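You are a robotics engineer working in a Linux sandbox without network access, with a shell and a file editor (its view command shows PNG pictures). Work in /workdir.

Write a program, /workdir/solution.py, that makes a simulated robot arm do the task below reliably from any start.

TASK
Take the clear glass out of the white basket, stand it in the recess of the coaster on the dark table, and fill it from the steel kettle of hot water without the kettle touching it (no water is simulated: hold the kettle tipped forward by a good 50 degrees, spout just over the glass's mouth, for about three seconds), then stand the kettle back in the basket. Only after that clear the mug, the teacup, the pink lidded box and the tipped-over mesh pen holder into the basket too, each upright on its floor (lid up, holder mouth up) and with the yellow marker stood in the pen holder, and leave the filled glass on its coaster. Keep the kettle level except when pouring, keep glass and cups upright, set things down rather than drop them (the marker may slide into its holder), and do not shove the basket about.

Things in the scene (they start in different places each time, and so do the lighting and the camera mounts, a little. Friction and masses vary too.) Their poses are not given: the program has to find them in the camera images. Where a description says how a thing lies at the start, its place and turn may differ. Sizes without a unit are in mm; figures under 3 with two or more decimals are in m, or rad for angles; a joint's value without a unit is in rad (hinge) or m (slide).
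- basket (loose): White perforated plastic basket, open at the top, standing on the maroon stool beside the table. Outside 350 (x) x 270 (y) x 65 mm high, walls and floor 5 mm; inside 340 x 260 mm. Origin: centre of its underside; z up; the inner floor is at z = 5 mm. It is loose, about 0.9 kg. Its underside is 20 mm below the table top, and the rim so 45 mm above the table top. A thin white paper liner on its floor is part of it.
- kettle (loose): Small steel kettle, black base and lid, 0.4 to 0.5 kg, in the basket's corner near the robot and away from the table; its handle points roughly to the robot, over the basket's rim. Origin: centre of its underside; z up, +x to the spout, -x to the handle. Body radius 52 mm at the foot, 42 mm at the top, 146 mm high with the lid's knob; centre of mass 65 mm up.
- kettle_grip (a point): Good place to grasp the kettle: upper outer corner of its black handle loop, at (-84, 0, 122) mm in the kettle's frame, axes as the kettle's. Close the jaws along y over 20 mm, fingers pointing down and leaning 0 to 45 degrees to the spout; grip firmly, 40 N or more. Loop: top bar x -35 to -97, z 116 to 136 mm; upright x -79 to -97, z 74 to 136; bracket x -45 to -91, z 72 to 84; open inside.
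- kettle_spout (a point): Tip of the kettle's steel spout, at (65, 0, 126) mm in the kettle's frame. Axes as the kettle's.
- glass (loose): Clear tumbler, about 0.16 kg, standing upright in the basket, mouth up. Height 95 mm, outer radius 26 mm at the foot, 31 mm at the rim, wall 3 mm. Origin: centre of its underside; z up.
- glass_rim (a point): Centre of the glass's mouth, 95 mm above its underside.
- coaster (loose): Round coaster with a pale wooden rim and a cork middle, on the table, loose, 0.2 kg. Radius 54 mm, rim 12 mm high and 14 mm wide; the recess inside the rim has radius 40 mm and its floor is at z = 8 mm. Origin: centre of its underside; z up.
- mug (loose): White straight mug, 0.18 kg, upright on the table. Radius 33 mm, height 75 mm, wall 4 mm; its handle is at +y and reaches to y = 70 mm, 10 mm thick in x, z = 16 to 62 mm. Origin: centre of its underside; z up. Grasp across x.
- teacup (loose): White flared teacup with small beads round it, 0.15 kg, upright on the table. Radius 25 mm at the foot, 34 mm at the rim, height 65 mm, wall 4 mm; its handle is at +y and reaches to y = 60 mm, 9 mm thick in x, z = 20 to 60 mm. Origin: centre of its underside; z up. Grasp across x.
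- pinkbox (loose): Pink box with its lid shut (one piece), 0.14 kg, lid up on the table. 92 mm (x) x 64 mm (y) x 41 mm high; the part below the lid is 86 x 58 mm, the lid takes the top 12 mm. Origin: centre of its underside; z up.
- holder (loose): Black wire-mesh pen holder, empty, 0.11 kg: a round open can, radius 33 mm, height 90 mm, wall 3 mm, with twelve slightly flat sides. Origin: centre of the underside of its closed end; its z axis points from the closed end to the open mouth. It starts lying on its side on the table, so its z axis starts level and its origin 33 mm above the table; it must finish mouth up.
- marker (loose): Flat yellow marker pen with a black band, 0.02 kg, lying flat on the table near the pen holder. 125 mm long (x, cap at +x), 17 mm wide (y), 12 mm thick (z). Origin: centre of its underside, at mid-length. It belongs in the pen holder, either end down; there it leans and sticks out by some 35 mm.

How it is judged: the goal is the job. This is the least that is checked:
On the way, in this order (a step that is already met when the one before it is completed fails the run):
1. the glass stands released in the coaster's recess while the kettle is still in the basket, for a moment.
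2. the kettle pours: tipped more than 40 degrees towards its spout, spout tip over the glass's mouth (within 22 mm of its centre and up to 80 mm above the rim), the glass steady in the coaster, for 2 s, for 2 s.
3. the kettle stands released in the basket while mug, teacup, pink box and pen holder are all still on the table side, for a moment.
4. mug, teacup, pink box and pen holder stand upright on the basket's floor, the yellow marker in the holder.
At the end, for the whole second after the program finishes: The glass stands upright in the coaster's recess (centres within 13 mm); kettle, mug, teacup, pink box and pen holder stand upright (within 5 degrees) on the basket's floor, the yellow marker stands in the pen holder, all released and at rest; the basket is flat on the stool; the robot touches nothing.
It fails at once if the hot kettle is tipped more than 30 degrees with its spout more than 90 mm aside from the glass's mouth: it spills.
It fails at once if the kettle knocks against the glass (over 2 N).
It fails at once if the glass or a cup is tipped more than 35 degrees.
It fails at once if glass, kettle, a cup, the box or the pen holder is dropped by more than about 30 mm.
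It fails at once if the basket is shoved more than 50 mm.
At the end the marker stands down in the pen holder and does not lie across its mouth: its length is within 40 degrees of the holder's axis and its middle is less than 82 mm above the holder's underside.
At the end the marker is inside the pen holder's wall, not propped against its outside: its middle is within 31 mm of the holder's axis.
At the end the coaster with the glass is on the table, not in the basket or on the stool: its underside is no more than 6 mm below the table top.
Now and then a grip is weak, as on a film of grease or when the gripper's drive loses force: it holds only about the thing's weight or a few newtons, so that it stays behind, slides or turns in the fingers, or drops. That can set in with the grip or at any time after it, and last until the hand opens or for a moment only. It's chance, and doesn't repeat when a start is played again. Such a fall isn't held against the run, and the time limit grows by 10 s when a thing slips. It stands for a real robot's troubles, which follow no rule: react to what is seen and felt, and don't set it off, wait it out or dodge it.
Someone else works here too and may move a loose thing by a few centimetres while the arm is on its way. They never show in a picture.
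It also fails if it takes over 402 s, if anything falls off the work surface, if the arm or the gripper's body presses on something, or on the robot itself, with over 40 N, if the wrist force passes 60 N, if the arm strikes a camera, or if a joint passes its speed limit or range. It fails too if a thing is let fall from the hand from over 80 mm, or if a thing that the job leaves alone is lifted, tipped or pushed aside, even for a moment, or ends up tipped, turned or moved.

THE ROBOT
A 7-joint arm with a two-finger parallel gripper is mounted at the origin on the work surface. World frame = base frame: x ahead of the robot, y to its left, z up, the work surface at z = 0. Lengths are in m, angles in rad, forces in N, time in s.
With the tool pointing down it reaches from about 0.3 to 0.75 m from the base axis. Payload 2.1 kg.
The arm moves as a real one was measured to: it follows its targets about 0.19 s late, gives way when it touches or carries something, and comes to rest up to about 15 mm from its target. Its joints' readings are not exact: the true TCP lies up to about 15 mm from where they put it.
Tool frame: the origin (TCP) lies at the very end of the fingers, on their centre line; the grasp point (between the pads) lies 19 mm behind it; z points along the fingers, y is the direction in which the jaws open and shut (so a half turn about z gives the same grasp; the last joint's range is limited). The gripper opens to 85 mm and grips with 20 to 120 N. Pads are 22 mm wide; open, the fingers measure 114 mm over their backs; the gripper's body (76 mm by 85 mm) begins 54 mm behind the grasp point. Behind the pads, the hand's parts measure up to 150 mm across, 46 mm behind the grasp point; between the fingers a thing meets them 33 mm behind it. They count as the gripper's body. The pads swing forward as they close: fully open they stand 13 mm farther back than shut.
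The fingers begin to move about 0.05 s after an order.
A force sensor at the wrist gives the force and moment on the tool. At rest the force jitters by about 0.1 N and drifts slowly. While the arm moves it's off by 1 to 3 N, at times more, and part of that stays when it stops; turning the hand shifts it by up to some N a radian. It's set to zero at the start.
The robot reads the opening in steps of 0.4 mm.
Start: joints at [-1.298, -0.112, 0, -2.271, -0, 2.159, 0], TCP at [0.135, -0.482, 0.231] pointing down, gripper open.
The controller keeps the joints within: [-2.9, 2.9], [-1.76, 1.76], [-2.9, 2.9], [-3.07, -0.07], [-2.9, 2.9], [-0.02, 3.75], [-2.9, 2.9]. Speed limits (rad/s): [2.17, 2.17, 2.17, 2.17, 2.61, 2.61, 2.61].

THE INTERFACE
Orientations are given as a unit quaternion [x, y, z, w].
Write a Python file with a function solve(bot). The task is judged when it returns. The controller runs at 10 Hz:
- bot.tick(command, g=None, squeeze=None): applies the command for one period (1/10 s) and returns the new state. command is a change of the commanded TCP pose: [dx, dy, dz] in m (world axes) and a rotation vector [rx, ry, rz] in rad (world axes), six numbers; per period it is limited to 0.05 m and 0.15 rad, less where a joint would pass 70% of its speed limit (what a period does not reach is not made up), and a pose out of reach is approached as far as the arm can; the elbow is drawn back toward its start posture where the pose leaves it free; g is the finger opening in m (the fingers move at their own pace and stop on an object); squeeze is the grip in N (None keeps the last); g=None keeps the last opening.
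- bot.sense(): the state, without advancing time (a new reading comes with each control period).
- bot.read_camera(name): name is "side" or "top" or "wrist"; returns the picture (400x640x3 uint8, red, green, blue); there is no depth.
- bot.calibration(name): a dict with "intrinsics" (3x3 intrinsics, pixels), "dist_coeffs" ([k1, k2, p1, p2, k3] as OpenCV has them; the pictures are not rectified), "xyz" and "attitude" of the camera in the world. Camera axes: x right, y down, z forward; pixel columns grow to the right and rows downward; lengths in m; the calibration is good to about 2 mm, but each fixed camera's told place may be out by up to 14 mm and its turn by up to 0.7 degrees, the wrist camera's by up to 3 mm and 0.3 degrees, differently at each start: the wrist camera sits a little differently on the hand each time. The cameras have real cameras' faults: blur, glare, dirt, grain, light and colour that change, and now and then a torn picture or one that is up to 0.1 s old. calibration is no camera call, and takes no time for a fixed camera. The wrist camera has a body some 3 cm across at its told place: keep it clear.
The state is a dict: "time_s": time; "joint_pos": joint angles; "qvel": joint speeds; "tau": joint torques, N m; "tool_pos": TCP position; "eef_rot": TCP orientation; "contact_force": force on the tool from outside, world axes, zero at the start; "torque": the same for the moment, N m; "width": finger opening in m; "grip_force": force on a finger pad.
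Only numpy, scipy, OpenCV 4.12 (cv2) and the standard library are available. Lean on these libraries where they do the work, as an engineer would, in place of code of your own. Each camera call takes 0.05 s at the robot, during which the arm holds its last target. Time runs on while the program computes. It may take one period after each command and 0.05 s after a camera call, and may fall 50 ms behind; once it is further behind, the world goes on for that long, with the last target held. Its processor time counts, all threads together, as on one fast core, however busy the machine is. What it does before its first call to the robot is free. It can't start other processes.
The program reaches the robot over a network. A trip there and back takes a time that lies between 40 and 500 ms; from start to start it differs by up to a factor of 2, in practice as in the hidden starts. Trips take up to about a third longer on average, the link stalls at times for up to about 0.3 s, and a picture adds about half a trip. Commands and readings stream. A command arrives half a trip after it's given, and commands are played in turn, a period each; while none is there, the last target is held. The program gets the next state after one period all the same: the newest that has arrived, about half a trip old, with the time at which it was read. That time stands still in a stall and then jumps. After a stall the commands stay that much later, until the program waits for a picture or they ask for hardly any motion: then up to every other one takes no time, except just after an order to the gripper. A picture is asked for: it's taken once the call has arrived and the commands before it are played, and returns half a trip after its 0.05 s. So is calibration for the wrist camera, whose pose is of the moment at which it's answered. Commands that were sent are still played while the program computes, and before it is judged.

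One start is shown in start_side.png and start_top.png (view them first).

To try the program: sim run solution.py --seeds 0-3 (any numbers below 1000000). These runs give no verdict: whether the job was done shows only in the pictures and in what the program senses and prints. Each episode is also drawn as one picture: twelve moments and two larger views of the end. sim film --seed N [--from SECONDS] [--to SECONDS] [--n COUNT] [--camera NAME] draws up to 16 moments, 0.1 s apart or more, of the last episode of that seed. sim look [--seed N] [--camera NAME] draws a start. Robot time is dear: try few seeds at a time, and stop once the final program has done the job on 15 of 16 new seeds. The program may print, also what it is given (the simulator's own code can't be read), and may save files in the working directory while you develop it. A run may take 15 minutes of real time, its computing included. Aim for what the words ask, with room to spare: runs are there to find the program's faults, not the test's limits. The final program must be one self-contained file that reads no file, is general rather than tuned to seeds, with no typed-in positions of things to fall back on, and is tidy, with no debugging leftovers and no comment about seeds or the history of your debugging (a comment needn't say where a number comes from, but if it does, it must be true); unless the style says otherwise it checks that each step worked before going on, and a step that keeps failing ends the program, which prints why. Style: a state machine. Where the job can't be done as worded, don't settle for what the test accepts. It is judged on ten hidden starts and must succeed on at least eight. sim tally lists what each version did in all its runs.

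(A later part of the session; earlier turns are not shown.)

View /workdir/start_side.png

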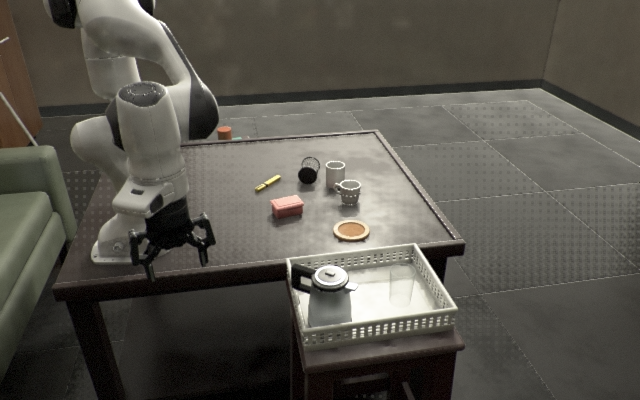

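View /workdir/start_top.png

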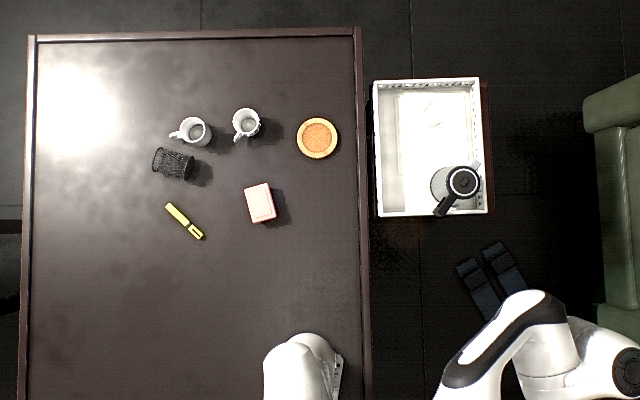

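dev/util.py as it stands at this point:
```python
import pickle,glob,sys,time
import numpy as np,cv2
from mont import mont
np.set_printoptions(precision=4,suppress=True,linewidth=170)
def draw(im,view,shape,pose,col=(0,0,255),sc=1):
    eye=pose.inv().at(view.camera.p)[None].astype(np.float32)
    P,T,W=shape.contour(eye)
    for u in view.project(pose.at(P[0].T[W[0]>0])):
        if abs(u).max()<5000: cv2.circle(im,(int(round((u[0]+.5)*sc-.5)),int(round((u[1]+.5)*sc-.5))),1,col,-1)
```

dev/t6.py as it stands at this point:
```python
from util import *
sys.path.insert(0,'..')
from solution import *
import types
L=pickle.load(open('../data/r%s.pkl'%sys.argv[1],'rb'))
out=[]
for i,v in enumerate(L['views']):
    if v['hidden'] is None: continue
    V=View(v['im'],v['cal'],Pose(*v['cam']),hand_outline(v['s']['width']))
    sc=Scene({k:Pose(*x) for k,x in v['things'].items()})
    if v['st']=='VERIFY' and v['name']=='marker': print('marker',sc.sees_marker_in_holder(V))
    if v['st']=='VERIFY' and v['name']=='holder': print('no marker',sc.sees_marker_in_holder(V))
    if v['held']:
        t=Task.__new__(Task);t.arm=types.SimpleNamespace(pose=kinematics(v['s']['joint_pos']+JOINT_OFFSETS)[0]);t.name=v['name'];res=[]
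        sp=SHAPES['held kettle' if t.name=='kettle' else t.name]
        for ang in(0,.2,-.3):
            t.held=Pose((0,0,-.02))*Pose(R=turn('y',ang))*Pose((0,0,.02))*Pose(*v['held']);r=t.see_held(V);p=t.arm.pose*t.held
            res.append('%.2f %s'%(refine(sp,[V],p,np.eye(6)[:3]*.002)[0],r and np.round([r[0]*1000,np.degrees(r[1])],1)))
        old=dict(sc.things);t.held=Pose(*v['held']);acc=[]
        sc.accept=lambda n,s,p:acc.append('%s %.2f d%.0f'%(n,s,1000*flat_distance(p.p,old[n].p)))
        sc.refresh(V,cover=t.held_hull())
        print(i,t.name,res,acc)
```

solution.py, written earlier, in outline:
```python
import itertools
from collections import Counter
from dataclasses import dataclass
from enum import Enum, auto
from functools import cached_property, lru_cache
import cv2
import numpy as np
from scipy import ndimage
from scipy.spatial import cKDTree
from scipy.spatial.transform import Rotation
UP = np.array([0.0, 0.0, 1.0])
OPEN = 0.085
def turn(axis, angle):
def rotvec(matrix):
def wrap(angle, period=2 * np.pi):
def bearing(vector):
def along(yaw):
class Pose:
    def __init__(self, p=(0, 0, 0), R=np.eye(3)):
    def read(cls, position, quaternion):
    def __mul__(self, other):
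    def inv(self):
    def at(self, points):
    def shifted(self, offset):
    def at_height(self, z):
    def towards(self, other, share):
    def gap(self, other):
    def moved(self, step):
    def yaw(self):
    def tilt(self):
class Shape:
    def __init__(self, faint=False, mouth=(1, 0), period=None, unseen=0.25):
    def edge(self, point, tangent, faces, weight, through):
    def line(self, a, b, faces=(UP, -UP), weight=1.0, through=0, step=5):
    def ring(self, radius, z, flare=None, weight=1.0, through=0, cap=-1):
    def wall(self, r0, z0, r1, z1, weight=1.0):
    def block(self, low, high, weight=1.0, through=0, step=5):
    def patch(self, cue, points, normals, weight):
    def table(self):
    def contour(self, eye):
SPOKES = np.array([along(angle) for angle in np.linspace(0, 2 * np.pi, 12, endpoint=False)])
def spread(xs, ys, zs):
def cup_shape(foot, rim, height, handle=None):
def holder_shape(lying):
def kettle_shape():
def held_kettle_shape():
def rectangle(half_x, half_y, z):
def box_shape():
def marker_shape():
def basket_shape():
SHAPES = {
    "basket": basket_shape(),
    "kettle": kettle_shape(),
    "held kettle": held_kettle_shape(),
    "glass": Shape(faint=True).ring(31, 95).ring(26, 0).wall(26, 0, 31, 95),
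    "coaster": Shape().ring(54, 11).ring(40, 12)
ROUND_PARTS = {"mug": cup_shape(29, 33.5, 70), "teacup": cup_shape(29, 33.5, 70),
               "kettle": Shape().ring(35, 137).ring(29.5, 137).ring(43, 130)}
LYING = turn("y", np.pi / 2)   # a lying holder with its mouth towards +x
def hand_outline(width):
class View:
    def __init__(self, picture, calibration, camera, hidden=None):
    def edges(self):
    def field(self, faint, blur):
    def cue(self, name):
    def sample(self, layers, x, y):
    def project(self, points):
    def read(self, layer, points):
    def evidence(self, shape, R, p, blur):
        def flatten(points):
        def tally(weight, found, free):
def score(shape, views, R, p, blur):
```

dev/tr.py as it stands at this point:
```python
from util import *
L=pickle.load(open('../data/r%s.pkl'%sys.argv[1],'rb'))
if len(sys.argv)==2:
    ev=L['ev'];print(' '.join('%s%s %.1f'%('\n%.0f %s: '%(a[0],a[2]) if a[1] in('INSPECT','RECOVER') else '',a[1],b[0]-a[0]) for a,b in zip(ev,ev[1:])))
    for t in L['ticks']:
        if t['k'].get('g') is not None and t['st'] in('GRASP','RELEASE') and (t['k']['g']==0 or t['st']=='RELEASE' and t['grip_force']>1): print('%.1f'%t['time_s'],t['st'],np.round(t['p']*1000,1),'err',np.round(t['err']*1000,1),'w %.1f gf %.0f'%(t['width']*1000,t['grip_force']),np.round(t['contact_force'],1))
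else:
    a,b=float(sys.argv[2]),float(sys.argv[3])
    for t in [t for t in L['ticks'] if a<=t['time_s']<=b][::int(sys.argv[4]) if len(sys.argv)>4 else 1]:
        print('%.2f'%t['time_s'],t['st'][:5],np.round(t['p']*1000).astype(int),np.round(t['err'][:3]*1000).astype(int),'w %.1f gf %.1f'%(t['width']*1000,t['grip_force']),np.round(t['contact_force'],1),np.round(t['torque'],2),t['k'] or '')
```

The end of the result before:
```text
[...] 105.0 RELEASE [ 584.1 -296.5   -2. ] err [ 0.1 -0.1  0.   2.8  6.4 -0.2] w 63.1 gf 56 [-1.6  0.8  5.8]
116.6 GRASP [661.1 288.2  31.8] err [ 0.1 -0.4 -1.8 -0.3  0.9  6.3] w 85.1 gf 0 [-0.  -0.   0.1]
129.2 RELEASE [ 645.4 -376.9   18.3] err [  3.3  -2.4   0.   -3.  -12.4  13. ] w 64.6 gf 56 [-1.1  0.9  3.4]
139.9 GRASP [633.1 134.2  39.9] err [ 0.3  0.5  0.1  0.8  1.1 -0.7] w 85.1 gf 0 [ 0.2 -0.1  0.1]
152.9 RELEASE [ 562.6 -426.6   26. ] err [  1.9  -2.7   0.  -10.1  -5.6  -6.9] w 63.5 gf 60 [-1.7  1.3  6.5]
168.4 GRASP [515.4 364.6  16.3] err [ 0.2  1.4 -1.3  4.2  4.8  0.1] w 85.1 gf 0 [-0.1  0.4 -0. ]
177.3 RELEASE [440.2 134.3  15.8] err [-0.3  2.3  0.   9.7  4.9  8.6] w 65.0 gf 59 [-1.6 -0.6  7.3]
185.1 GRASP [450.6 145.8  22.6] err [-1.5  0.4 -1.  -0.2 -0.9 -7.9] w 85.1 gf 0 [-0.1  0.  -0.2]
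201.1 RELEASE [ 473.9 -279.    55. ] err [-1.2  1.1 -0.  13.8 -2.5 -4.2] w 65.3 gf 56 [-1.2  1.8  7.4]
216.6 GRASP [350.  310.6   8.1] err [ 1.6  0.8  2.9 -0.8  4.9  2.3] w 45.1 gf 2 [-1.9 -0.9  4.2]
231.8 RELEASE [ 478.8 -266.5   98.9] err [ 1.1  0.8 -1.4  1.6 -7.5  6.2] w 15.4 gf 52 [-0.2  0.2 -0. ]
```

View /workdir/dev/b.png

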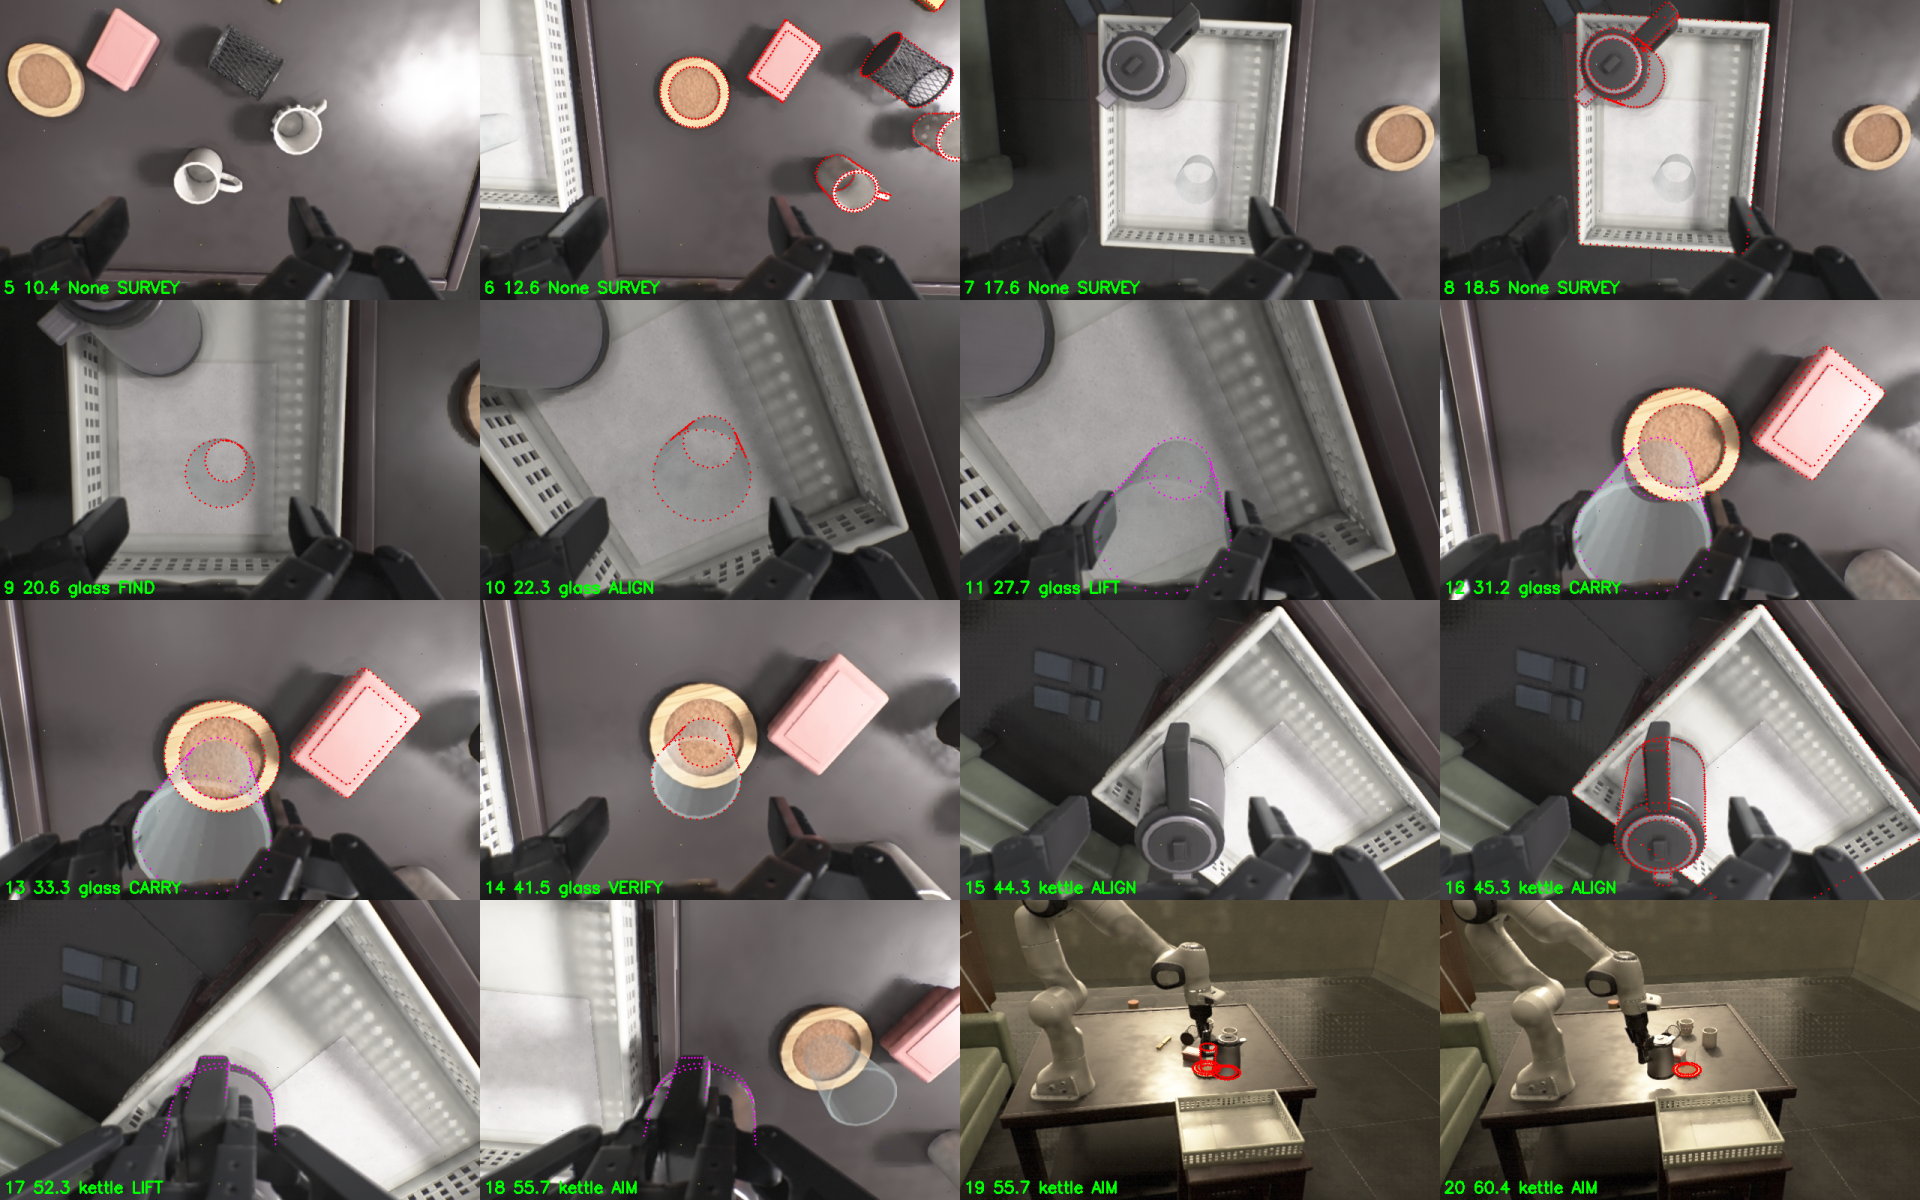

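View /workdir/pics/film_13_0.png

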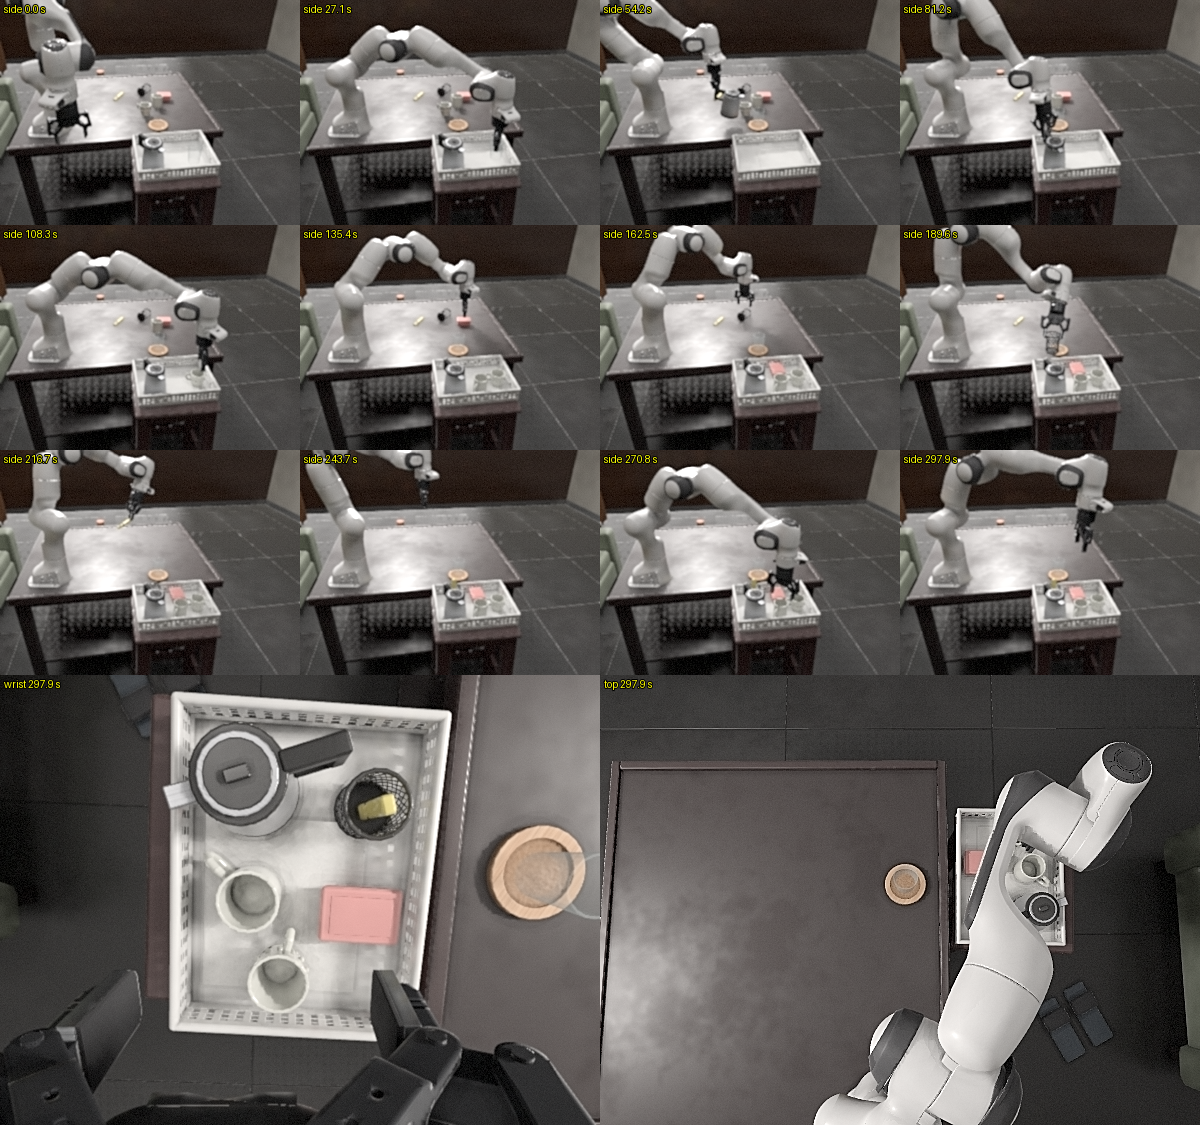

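```bash
cd /workdir/dev; cat > rec.py <<'E'
import pickle
u=pickle._Unpickler(open('../data/r343739.pkl','rb'))
try: u.load()
except Exception as e: print(e)
V=[x for st in u.metastack+[u.stack] for x in st if isinstance(x,dict) and 'im' in x and 'things' in x]
print(len(V));pickle.dump(dict(views=V,fits=[],ticks=[],ev=[(0,0,0,0)]),open('../data/r0.pkl','wb'))
E
python3 rec.py; rm ../data/r343739.pkl; python3 - <<'E'
from util import *
L=pickle.load(open('../data/r334781.pkl','rb'))
for i,v in enumerate(L['views']):
    if abs(v['s']['qvel']).max()>.015: print(i,v['s']['time_s'],v['s']['qvel'])
for t in L['ticks']:
    if 84.3<t['time_s']<88 or 224<t['time_s']<227: print(t['time_s'],t['qvel'],t['err'])
L=pickle.load(open('../data/r0.pkl','rb'))
V=L['views'];print([(i,v['name'],v['st']) for i,v in enumerate(V)])
E
python3 t6.py 0; python3 - <<'E'
from util import *
V=pickle.load(open('../data/r0.pkl','rb'))['views']
keep=[i for i,v in enumerate(V) if i+1<len(V) and (v['st']!=V[i+1]['st'] or np.linalg.norm(v['cam'][0]-V[i+1]['cam'][0])>.01) and v['hidden'] is not None][:42]
o=[]
for i in keep:
    im=V[i]['im'][...,::-1].copy();cv2.putText(im,'%d %s'%(i,V[i]['st']),(5,390),0,1,(0,255,0),2);o.append(im)
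mont(o,6,'a.png',.5)
E
```

View /workdir/dev/a.png

```text

87
0 4.575 [ 0.0614  0.0083 -0.0489 -0.     -0.0139  0.0032  0.0178]
1 5.5417 [ 0.0704  0.0124 -0.0613  0.0014 -0.0176  0.0024  0.0177]
2 6.475 [ 0.0568  0.009  -0.0491 -0.0003 -0.0136  0.0035  0.0142]
3 8.3583 [ 0.0393  0.0007 -0.0352  0.0072  0.0003 -0.0043  0.0034]
4 9.2833 [ 0.0283 -0.0001 -0.0275  0.0011 -0.0004  0.0007 -0.0002]
6 16.3 [-0.0319  0.0055  0.0298  0.0151 -0.0003 -0.0107  0.0005]
7 17.2917 [-0.0249  0.0002  0.0236  0.0015 -0.0003  0.0007  0.    ]
8 19.3167 [-0.0156 -0.0002  0.0156  0.0124  0.     -0.0008  0.0008]
9 20.975 [-0.0007 -0.0129  0.0111 -0.0193 -0.0005  0.0083  0.0083]
11 29.7417 [ 0.0171  0.0007 -0.0158  0.0001  0.0001  0.003   0.0001]
14 42.1667 [-0.0278  0.0003  0.023  -0.0001  0.0003 -0.0001 -0.0004]
18 57.175 [ 0.0243  0.014  -0.0247 -0.0029  0.0002  0.0201 -0.0103]
22 85.275 [ 0.0391  0.0004 -0.0348 -0.0001 -0.0008  0.0003 -0.0028]
23 86.175 [ 0.0595 -0.0002 -0.0562  0.0018  0.0002 -0.0002 -0.0031]
24 87.175 [ 0.0325 -0.0001 -0.0293 -0.0002  0.0065 -0.0004 -0.004 ]
26 99.2583 [-0.0232 -0.0003  0.0222  0.0003 -0.0002  0.0004  0.0001]
28 112.475 [ 0.0145  0.0002 -0.0157  0.0025  0.0088  0.      0.0002]
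36 160.725 [ 0.0491  0.0002 -0.0423  0.0002  0.0131  0.004  -0.008 ]
37 161.6583 [ 0.0461 -0.0004 -0.0431 -0.0007  0.0142  0.0015 -0.0097]
38 162.6583 [ 0.0168 -0.0005 -0.0145  0.0001  0.0037  0.0007 -0.0016]
39 164.35 [ 0.0178  0.0007 -0.0168  0.0104  0.     -0.0075 -0.0006]
42 181.1083 [ 0.0232 -0.0008 -0.0239  0.0117 -0.0004 -0.0073  0.0005]
44 195.175 [ 0.0292  0.0007 -0.0284  0.0004 -0.0003  0.0036 -0.    ]
48 224.875 [ 0.0688  0.0063 -0.0628  0.0071  0.0007 -0.013   0.    ]
49 225.9 [ 0.0414  0.0033 -0.0376  0.0004 -0.0012 -0.0065  0.0005]
50 226.8583 [ 0.042   0.0024 -0.0382 -0.0004 -0.0033 -0.0058  0.0011]
84.3417 [ 0.1692  0.1998  0.0395  0.1623 -0.0167 -0.0009 -0.3317] [ 0.0127  0.0436 -0.0148  0.0028  0.0192  0.219 ]
84.4667 [ 0.1742  0.1886  0.0205  0.1646 -0.0518  0.0001 -0.295 ] [ 0.0089  0.0299 -0.0109 -0.0002  0.0158  0.1508]
84.5667 [ 0.1817  0.1697  0.0008  0.1504 -0.0387  0.0007 -0.2288] [ 0.006   0.0192 -0.0081 -0.002   0.0141  0.1028]
84.6333 [ 0.1617  0.146   0.0003  0.1273 -0.0134  0.     -0.1845] [ 0.0045  0.0127 -0.0064 -0.0035  0.0129  0.0767]
85.375 [ 0.0154 -0.0002 -0.0113 -0.0009 -0.0003 -0.0006 -0.0005] [ 0.002   0.001  -0.0016 -0.0018  0.0091  0.0164]
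85.4833 [ 0.0039 -0.0005 -0.0022 -0.0002 -0.0002  0.0008  0.0003] [ 0.002   0.0008 -0.0016 -0.0017  0.0091  0.0161]
85.5833 [ 0.0011 -0.0002 -0.0015  0.0001  0.0004 -0.0014 -0.0007] [ 0.002   0.0008 -0.0016 -0.0016  0.0091  0.0161]
85.6833 [ 0.0004  0.0004 -0.0012  0.0014  0.0003  0.0011 -0.0013] [ 0.002   0.0009 -0.0016 -0.0016  0.0091  0.0161]
86.3417 [ 0.0127  0.0002 -0.0099  0.0011  0.0007 -0.0001  0.0001] [ 0.002   0.0019 -0.0011  0.0043  0.0092  0.0123]
86.4083 [ 0.0049  0.0003 -0.0054  0.0002 -0.0001 -0.0001 -0.0009] [ 0.002   0.0019 -0.0011  0.0044  0.0092  0.0122]
86.5417 [ 0.0004 -0.0001 -0.0018  0.0003 -0.0001 -0.0002 -0.0013] [ 0.002   0.002  -0.0011  0.0045  0.0093  0.0122]
86.6417 [ 0.0002  0.0001 -0.0012 -0.0002 -0.0001  0.001  -0.0011] [ 0.002   0.002  -0.0011  0.0045  0.0093  0.0123]
87.4083 [ 0.0015  0.0003 -0.0025  0.001   0.0002 -0.0004 -0.0008] [ 0.0017  0.0027 -0.0008  0.0086  0.0098  0.0098]
87.5167 [ 0.0002 -0.0005 -0.0018 -0.0005 -0.0002  0.0003 -0.0012] [ 0.0014  0.0024 -0.0008  0.0086  0.0098  0.01  ]
87.6 [ 0.     -0.0001 -0.0007 -0.0004  0.0005  0.0003 -0.0007] [ 0.0009  0.0016 -0.0008  0.0086  0.0098  0.0104]
87.7083 [ 0.0043 -0.0003 -0.0057  0.0004  0.0026 -0.0006 -0.0016] [ 0.0006  0.0013 -0.0008  0.0086  0.0098  0.0106]
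87.8 [ 0.0299  0.0006 -0.0307  0.0007  0.013   0.0003 -0.0107] [ 0.0006  0.0013 -0.0031  0.0085  0.0097  0.0107]
87.8667 [ 0.0377  0.     -0.039  -0.0012  0.0162  0.0003 -0.0141] [ 0.0006  0.0014 -0.0091  0.0085  0.0096  0.0107]
87.9667 [ 0.0357  0.0001 -0.0371 -0.0005  0.0144 -0.001  -0.0136] [ 0.0007  0.0015 -0.0164  0.0085  0.0094  0.0106]
224.0667 [-0.0053  0.1541  0.0415  0.1987 -0.4384 -0.3016  0.6516] [ 0.0147 -0.0221  0.0025 -0.0501 -0.0389 -0.0805]
224.2417 [ 0.0019  0.1142  0.0005  0.1287 -0.2143 -0.1901  0.3308] [ 0.0113 -0.0104  0.0009 -0.0282 -0.0217 -0.0372]
224.3333 [ 0.0153  0.0911 -0.0002  0.093  -0.1293 -0.145   0.2132] [ 0.0103 -0.0059  0.0006 -0.0212 -0.0166 -0.0223]
225.0083 [ 0.0174  0.0035 -0.0157  0.0025  0.0007 -0.0028 -0.0001] [ 0.0057 -0.0035  0.0001 -0.0148 -0.0101 -0.0071]
225.0833 [ 0.0061  0.0025 -0.0074  0.0017 -0.0008 -0.0011 -0.0005] [ 0.0057 -0.0035  0.0002 -0.0149 -0.0101 -0.007 ]
225.225 [ 0.0001  0.0003 -0.0012 -0.0003 -0.0009 -0.0002  0.0007] [ 0.0057 -0.0034  0.0002 -0.0151 -0.0101 -0.0069]
225.325 [ 0.0001  0.0005 -0.001   0.0007 -0.0007 -0.0009  0.0002] [ 0.0058 -0.0034  0.0002 -0.0151 -0.0102 -0.0068]
226.025 [ 0.0102  0.0015 -0.0093  0.0006 -0.0001 -0.0018 -0.0001] [ 0.0054 -0.0035  0.     -0.0152 -0.01   -0.0072]
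226.1333 [ 0.0016  0.0001 -0.003   0.0008 -0.0001 -0.0002 -0.0001] [ 0.0054 -0.0035  0.     -0.0152 -0.01   -0.0072]
226.2167 [ 0.0002  0.0002 -0.0014 -0.0005 -0.0003  0.0012  0.0001] [ 0.0054 -0.0035  0.     -0.0152 -0.01   -0.0071]
226.325 [ 0.0005  0.0007 -0.0002 -0.0002  0.001   0.0011 -0.0002] [ 0.0054 -0.0034  0.     -0.0152 -0.01   -0.007 ]
[(0, None, 'SURVEY'), (1, None, 'SURVEY'), (2, None, 'SURVEY'), (3, None, 'SURVEY'), (4, None, 'SURVEY'), (5, None, 'SURVEY'), (6, None, 'SURVEY'), (7, None, 'SURVEY'), (8, None, 'SURVEY'), (9, None, 'SURVEY'), (10, 'glass', 'FIND'), (11, 'glass', 'ALIGN'), (12, 'glass', 'LIFT'), (13, 'glass', 'CARRY'), (14, 'glass', 'CARRY'), (15, 'glass', 'VERIFY'), (16, 'kettle', 'ALIGN'), (17, 'kettle', 'LIFT'), (18, 'kettle', 'AIM'), (19, 'kettle', 'AIM'), (20, 'kettle', 'AIM'), (21, 'kettle', 'AIM'), (22, 'kettle', 'AIM'), (23, 'kettle', 'AIM'), (24, 'kettle', 'POUR'), (25, 'kettle', 'CARRY'), (26, 'kettle', 'VERIFY'), (27, 'teacup', 'ALIGN'), (28, 'teacup', 'ALIGN'), (29, 'teacup', 'ALIGN'), (30, 'teacup', 'LIFT'), (31, 'teacup', 'CARRY'), (32, 'teacup', 'VERIFY'), (33, 'mug', 'ALIGN'), (34, 'mug', 'LIFT'), (35, 'mug', 'CARRY'), (36, 'mug', 'VERIFY'), (37, 'pinkbox', 'ALIGN'), (38, 'pinkbox', 'LIFT'), (39, 'pinkbox', 'CARRY'), (40, 'pinkbox', 'CARRY'), (41, 'pinkbox', 'CARRY'), (42, 'pinkbox', 'VERIFY'), (43, 'holder', 'INSPECT'), (44, 'holder', 'INSPECT'), (45, 'holder', 'INSPECT'), (46, 'holder', 'ALIGN'), (47, 'holder', 'LIFT'), (48, 'holder', 'CARRY'), (49, 'holder', 'ALIGN'), (50, 'holder', 'LIFT'), (51, 'holder', 'CARRY'), (52, 'holder', 'CARRY'), (53, 'holder', 'CARRY'), (54, 'holder', 'VERIFY'), (55, 'marker', 'ALIGN'), (56, 'marker', 'LIFT'), (57, 'marker', 'CARRY'), (58, 'marker', 'VERIFY'), (59, 'marker', 'REVIEW'), (60, 'mug', 'FIND'), (61, 'mug', 'FIND'), (62, 'mug', 'FIND'), (63, 'mug', 'FIND'), (64, 'mug', 'FIND'), (65, 'mug', 'FIND'), (66, 'mug', 'FIND'), (67, 'mug', 'FIND'), (68, 'mug', 'FIND'), (69, 'mug', 'FIND'),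 (70, 'mug', 'FIND'), (71, 'mug', 'FIND'), (72, 'mug', 'FIND'), (73, 'mug', 'FIND'), (74, 'mug', 'FIND'), (75, 'mug', 'FIND'), (76, 'mug', 'FIND'), (77, 'mug', 'FIND'), (78, 'mug', 'FIND'), (79, 'mug', 'FIND'), (80, 'mug', 'FIND'), (81, 'mug', 'ALIGN'), (82, 'mug', 'REVIEW'), (83, 'mug', 'FIND'), (84, 'mug', 'FIND'), (85, 'mug', 'FIND'), (86, 'mug', 'FIND')]
12 glass ['0.61 [3.7 0.7]', '0.70 [ 3.5 10.7]', '0.69 [ 3.8 17.8]'] []
13 glass ['0.46 [2.9 0.3]', '0.49 [ 3.3 11. ]', '0.47 [ 2.4 16.3]'] ['teacup 0.56 d1']
14 glass ['0.48 [3.3 0.3]', '0.50 [ 3.5 11.1]', '0.49 [ 2.2 16.1]'] ['teacup 0.58 d0']
17 kettle ['0.58 [2.2 1.2]', '0.68 [ 3.3 10.2]', '0.68 [ 1.9 18.8]'] []
18 kettle ['0.45 [4.1 2.8]', '0.66 [ 6.1 17.1]', '0.68 [ 2.5 11.7]'] ['coaster 0.86 d2']
21 kettle ['0.45 [3.9 3.1]', '0.67 [ 9.  17.3]', '0.68 [ 2.4 11.4]'] ['coaster 0.86 d1']
24 kettle ['0.60 [2.5 5.5]', '0.82 [ 5.1 43.8]', '0.60 [ 1.8 11.5]'] ['marker 0.49 d6']
25 kettle ['0.77 [1.9 0.6]', '0.79 [ 3.6 12. ]', '0.79 [ 2.7 16.7]'] []
30 teacup ['0.24 None', '0.23 None', '0.11 None'] []
31 teacup ['0.38 [3.6 0.1]', '0.25 None', '0.38 [ 3.  17.4]'] []
34 mug ['0.37 [3.6 0.3]', '0.37 [ 3.5 11.1]', '0.35 [ 4.1 14.9]'] ['pinkbox 0.58 d2']
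35 mug ['0.39 [2.2 0.8]', '0.42 [ 2.7 10.6]', '0.37 [ 7.3 19.2]'] []
38 pinkbox ['0.32 [4.8 0.8]', '0.38 [4.  0.1]', '0.39 [ 4.3 15.7]'] []
39 pinkbox ['0.40 [0.9 1.1]', '0.44 [1.6 0.4]', '0.36 [2.3 1.2]'] []
40 pinkbox ['0.39 [0.9 0.7]', '0.45 [2.6 0.4]', '0.36 [3.  1.1]'] []
41 pinkbox ['0.39 [0.7 0.1]', '0.44 [2.5 0.1]', '0.36 [2.3 1.7]'] []
47 holder ['0.49 [1.5 0.6]', '0.52 [ 2. 12.]', '0.52 [ 1.8 16.7]'] []
48 holder ['0.57 [2.1 0.4]', '0.57 [ 3.  10.5]', '0.50 [15.4 26.2]'] []
50 holder ['0.56 [5.  1.5]', '0.71 [ 9.9 19.4]', '0.68 [13.6  7.7]'] []
51 holder ['0.57 [1. 3.]', '0.72 [2.4 7.7]', '0.72 [ 1.3 20.9]'] ['mug 0.12 d6']
52 holder ['0.58 [1.1 3.3]', '0.73 [2.3 7.8]', '0.73 [ 1.4 20.9]'] ['mug 0.08 d6']
53 holder ['0.59 [1.4 3.5]', '0.72 [2.3 7.8]', '0.73 [ 1.3 21.1]'] ['mug 0.07 d6']
no marker False
56 marker ['0.50 [3.  0.9]', '0.40 [2.9 0. ]', '0.42 [3.7 1.1]'] []
57 marker ['0.55 [1.1 1.1]', '0.56 [ 0.8 13.2]', '0.57 [ 3.2 17.1]'] ['basket 0.58 d7', 'mug 0.05 d1', 'teacup 0.02 d3', 'pinkbox 0.38 d7']
marker True
```

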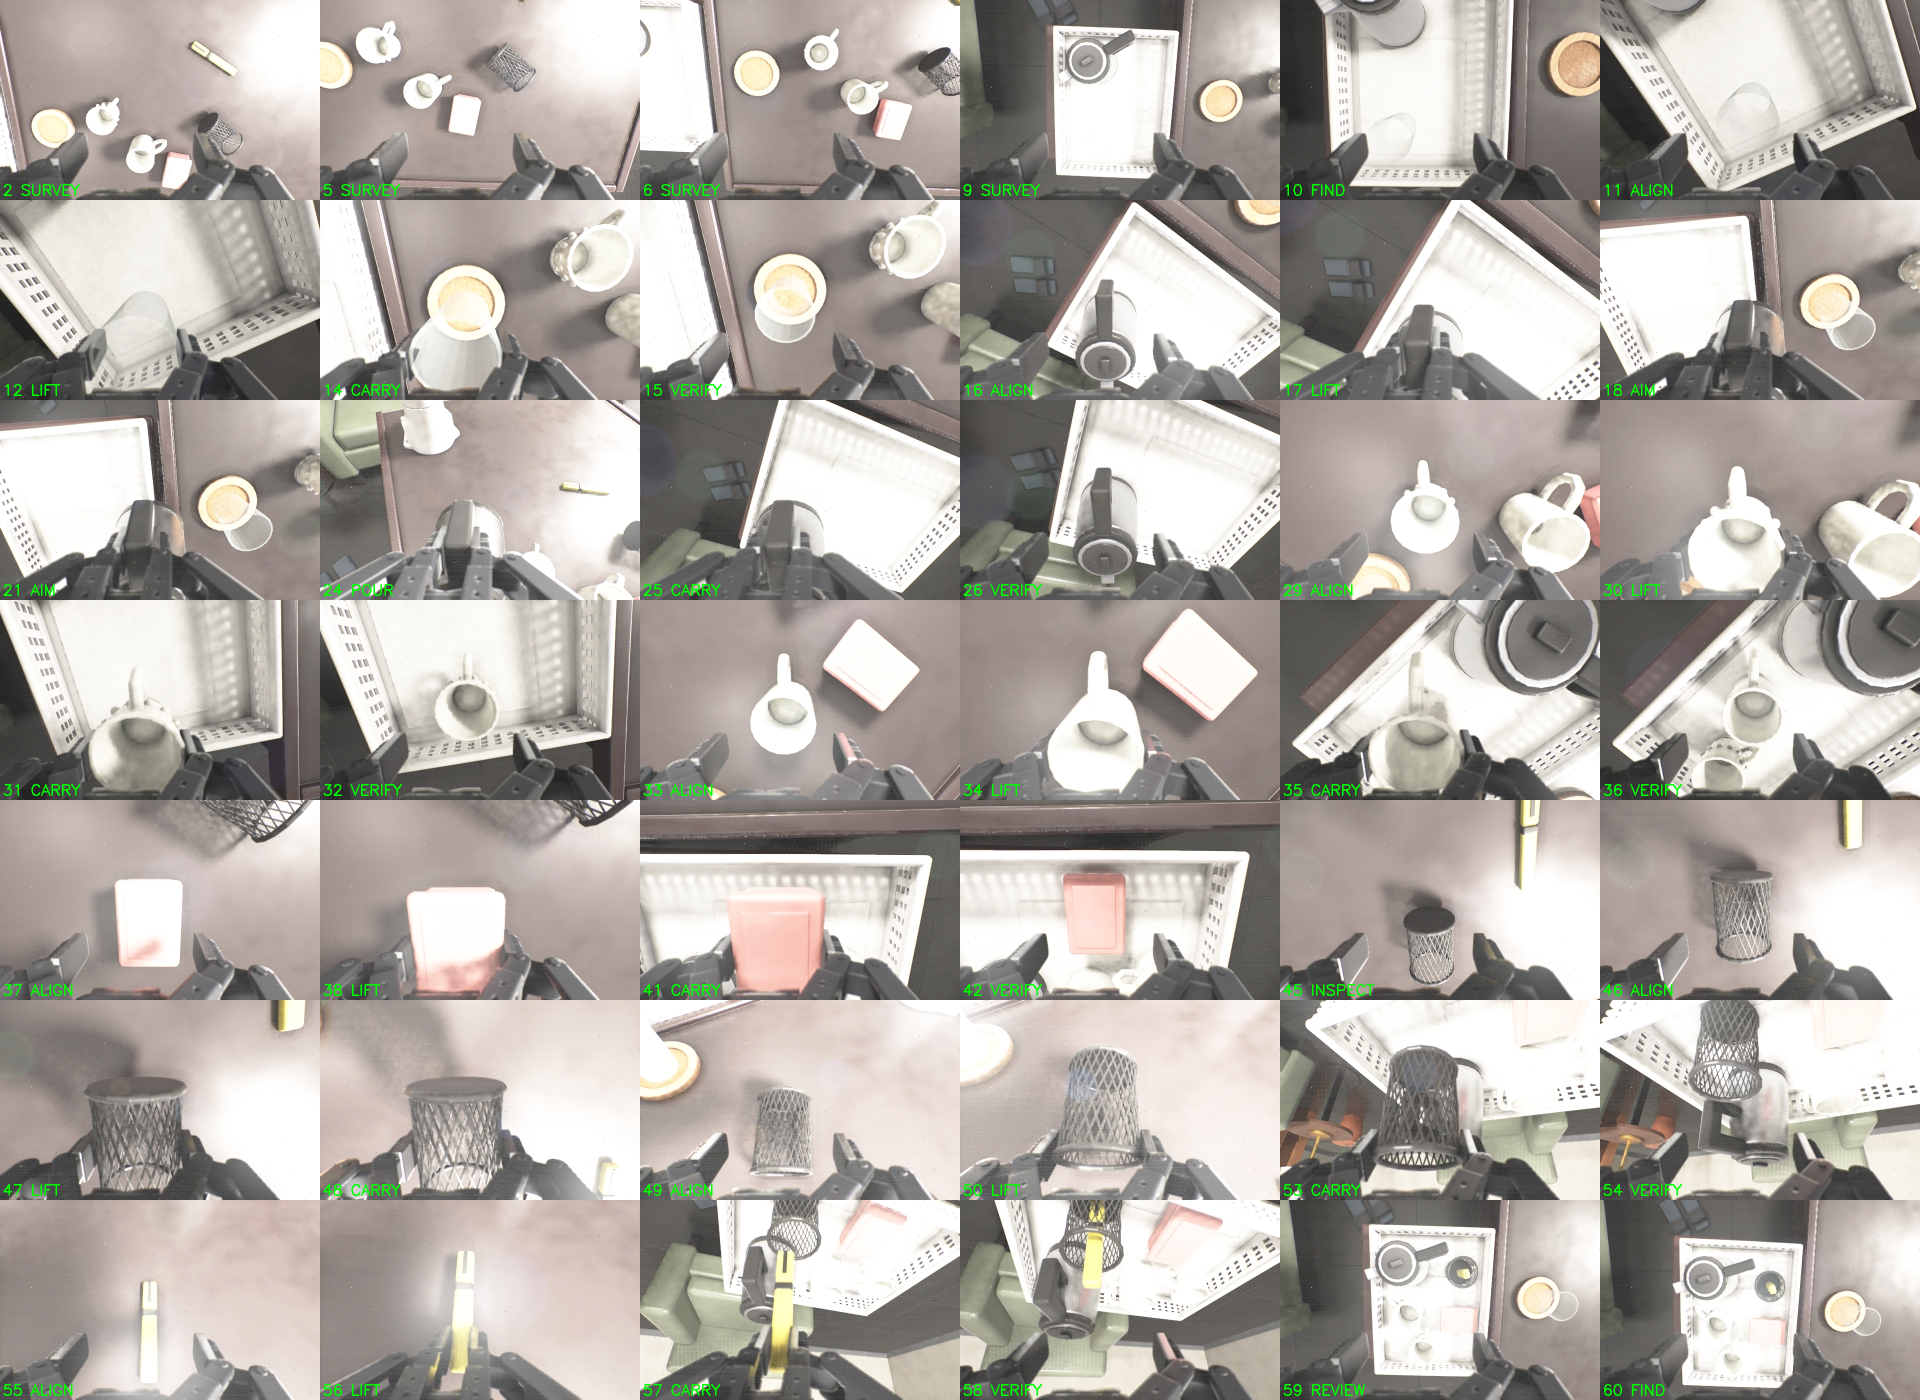

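```bash
cd /workdir/dev; cat > cal.py <<'E'
from util import *
sys.path.insert(0,'..')
from solution import *
import os
from scipy.optimize import least_squares
obs=[]
for f in sorted(glob.glob('../data/r*.pkl')):
    cf=f.replace('data/r','data/c_')
    if os.path.exists(cf): obs+=pickle.load(open(cf,'rb'));continue
    L=load(f);o=[];last=None
    W=[v for v in L['views'] if v['hidden'] is not None]
    for i,v in enumerate(W):
        if i+1<len(W) and np.linalg.norm(v['cam'][0]-W[i+1]['cam'][0])<.004: continue
        if v['s']['time_s']>235: continue
        V=View(v['im'],v['cal'],Pose(*v['cam']),hand_outline(v['s']['width']))
        th=v['things'] if v['name'] else [w for w in W if w['name']][0]['things']
        for n,x in th.items():
            P=Pose(*x)
            if n=='basket' or V.read(V.free,P.at(HULLS[n][::5])).mean()<.8: continue
            sp=shape_of(n,P);fr=np.diag([.005,.005,.005,0,0,.05])[[0,1,2,5]]
            s,p=max([refine(sp,[V],q,fr,stiffness=.002) for q in(P,search(sp,[V],P,.018,.003,keep=1)[0][1])],key=first)
            if s<.58: continue
            c=HULLS[n].mean(0)
            ep=(n=='coaster' and v['s']['time_s']>27,bool(P.p[1]<-.2),n=='kettle' and v['s']['time_s']>60,n=='holder' and bool(P.p[1]<.2))
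            o.append(dict(f=f,n=n,key=(f,n,ep),q=v['s']['joint_pos'],loc=V.camera.inv().at(p.at(c)),z=P.at(c)[2],p=p.at(c),st=v['st']+str(v['name'])))
    pickle.dump(o,open(cf,'wb'));obs+=o
T0=Pose((-0.0723322,-0.0180,-0.14174),Rotation.from_rotvec([-0.224909,0.225063,-1.55893]).as_matrix())
fs=sorted({o['f'] for o in obs});keys=sorted({o['key'] for o in obs});print(len(obs),len(keys))
for o in obs: o['T'],o['J']=kinematics(o['q']+JOINT_OFFSETS);o['k']=fs.index(o['f']);o['j']=keys.index(o['key'])
TR=np.array([o['T'].R for o in obs]);Tp=np.array([o['T'].p for o in obs]);J=np.array([o['J'] for o in obs]);K=np.array([o['k'] for o in obs]);Ji=np.array([o['j'] for o in obs]);Z=np.array([o['z'] for o in obs]);M=np.array([o['loc'] for o in obs]);Q=np.array([o['q'] for o in obs])
def run(name,n,model,sig):
    def res(x):
        a=x[:n];he=x[n:n+6*len(fs)].reshape(-1,6)[K];P=np.c_[x[n+6*len(fs):].reshape(-1,2)[Ji],Z]
        d=np.einsum('nij,nj->ni',J,np.broadcast_to(model(a),Q.shape));R=Rotation.from_rotvec(d[:,3:]).as_matrix()@TR
        l=np.einsum('nji,nj->ni',R,P-Tp-d[:,:3])-T0.p-he[:,:3]
        l=Rotation.from_rotvec(-he[:,3:]).apply(l)@T0.R
        r=np.c_[(l[:,:2]/l[:,2:]-M[:,:2]/M[:,2:])*360,(l[:,2]-M[:,2])/.005]
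        return np.r_[r.ravel(),a/sig,(x[n:n+6*len(fs)].reshape(-1,6)/[.0017,.0017,.0017,.003,.003,.003]).ravel()]
    x0=np.r_[np.zeros(n+6*len(fs)),np.ravel([[o['p'][:2] for o in obs if o['key']==k][0] for k in keys])]
    s=least_squares(res,x0,loss='soft_l1',x_scale=.01,max_nfev=40);r=s.fun[:3*len(obs)].reshape(-1,3)
    print(name,'cost %.0f'%s.cost,'med',np.median(abs(r),0),'\n',s.x[:n].reshape(-1,7)); return s,r
run('none',7,lambda a:0*a,1)
s,r=run('off',7,lambda a:a,.02);print(s.x[:7]+JOINT_OFFSETS,'\n',s.x[7:7+6*len(fs)].reshape(-1,6))
for o,x in zip(obs,r):
    if abs(x[:2]).max()>4:print(o['f'],o['n'],o['st'],x)
run('gain',14,lambda a:a[:7]+a[7:]*(Q-Q.mean(0)),.02)
E
cat >> util.py <<'E'
def load(f):
    L=pickle.load(open(f if '/' in f else '../data/r%s.pkl'%f,'rb'))
    for v in L['views']:
        if v['im'].ndim<3: v['im']=cv2.imdecode(v['im'],1)
    return L
E
sed -i "s#pickle.load(open('../data/r%s.pkl'%sys.argv\[1\],'rb'))#load(sys.argv[1])#" show.py tr.py t6.py t7.py
OMP_NUM_THREADS=1 python3 cal.py
```

```text
168 55
none cost 255 med [0.4775 0.4662 0.4538] 
 [[0. 0. 0. 0. 0. 0. 0.]]
off cost 171 med [0.3841 0.3051 0.3925] 
 [[ 0.0718  0.0038  0.0118 -0.0013 -0.0013  0.0036 -0.0037]]
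[ 0.0586  0.0038  0.0045 -0.0057  0.0254  0.0009 -0.0023] 
 [[-0.002   0.0017 -0.0001  0.0032 -0.0006  0.0008]
 [-0.0012 -0.0006 -0.0012  0.0017 -0.0029  0.003 ]
 [-0.0025  0.0007 -0.0015 -0.0042 -0.0022 -0.0026]
 [-0.0015  0.0007 -0.0006 -0.0006 -0.0029 -0.0002]]
../data/r316338.pkl teacup ALIGNteacup [-20.8904 -17.7496  -0.407 ]
../data/r316338.pkl pinkbox CARRYholder [-4.0512  0.2702 -0.5238]
../data/r316338.pkl marker ALIGNmarker [-2.5078  4.0349  1.0723]
gain cost 159 med [0.3591 0.3419 0.4431] 
 [[ 0.0017  0.0066  0.0098  0.0046 -0.0014 -0.0009 -0.0024]
 [ 0.0059  0.0069  0.0037  0.008  -0.006   0.005   0.0015]]
```

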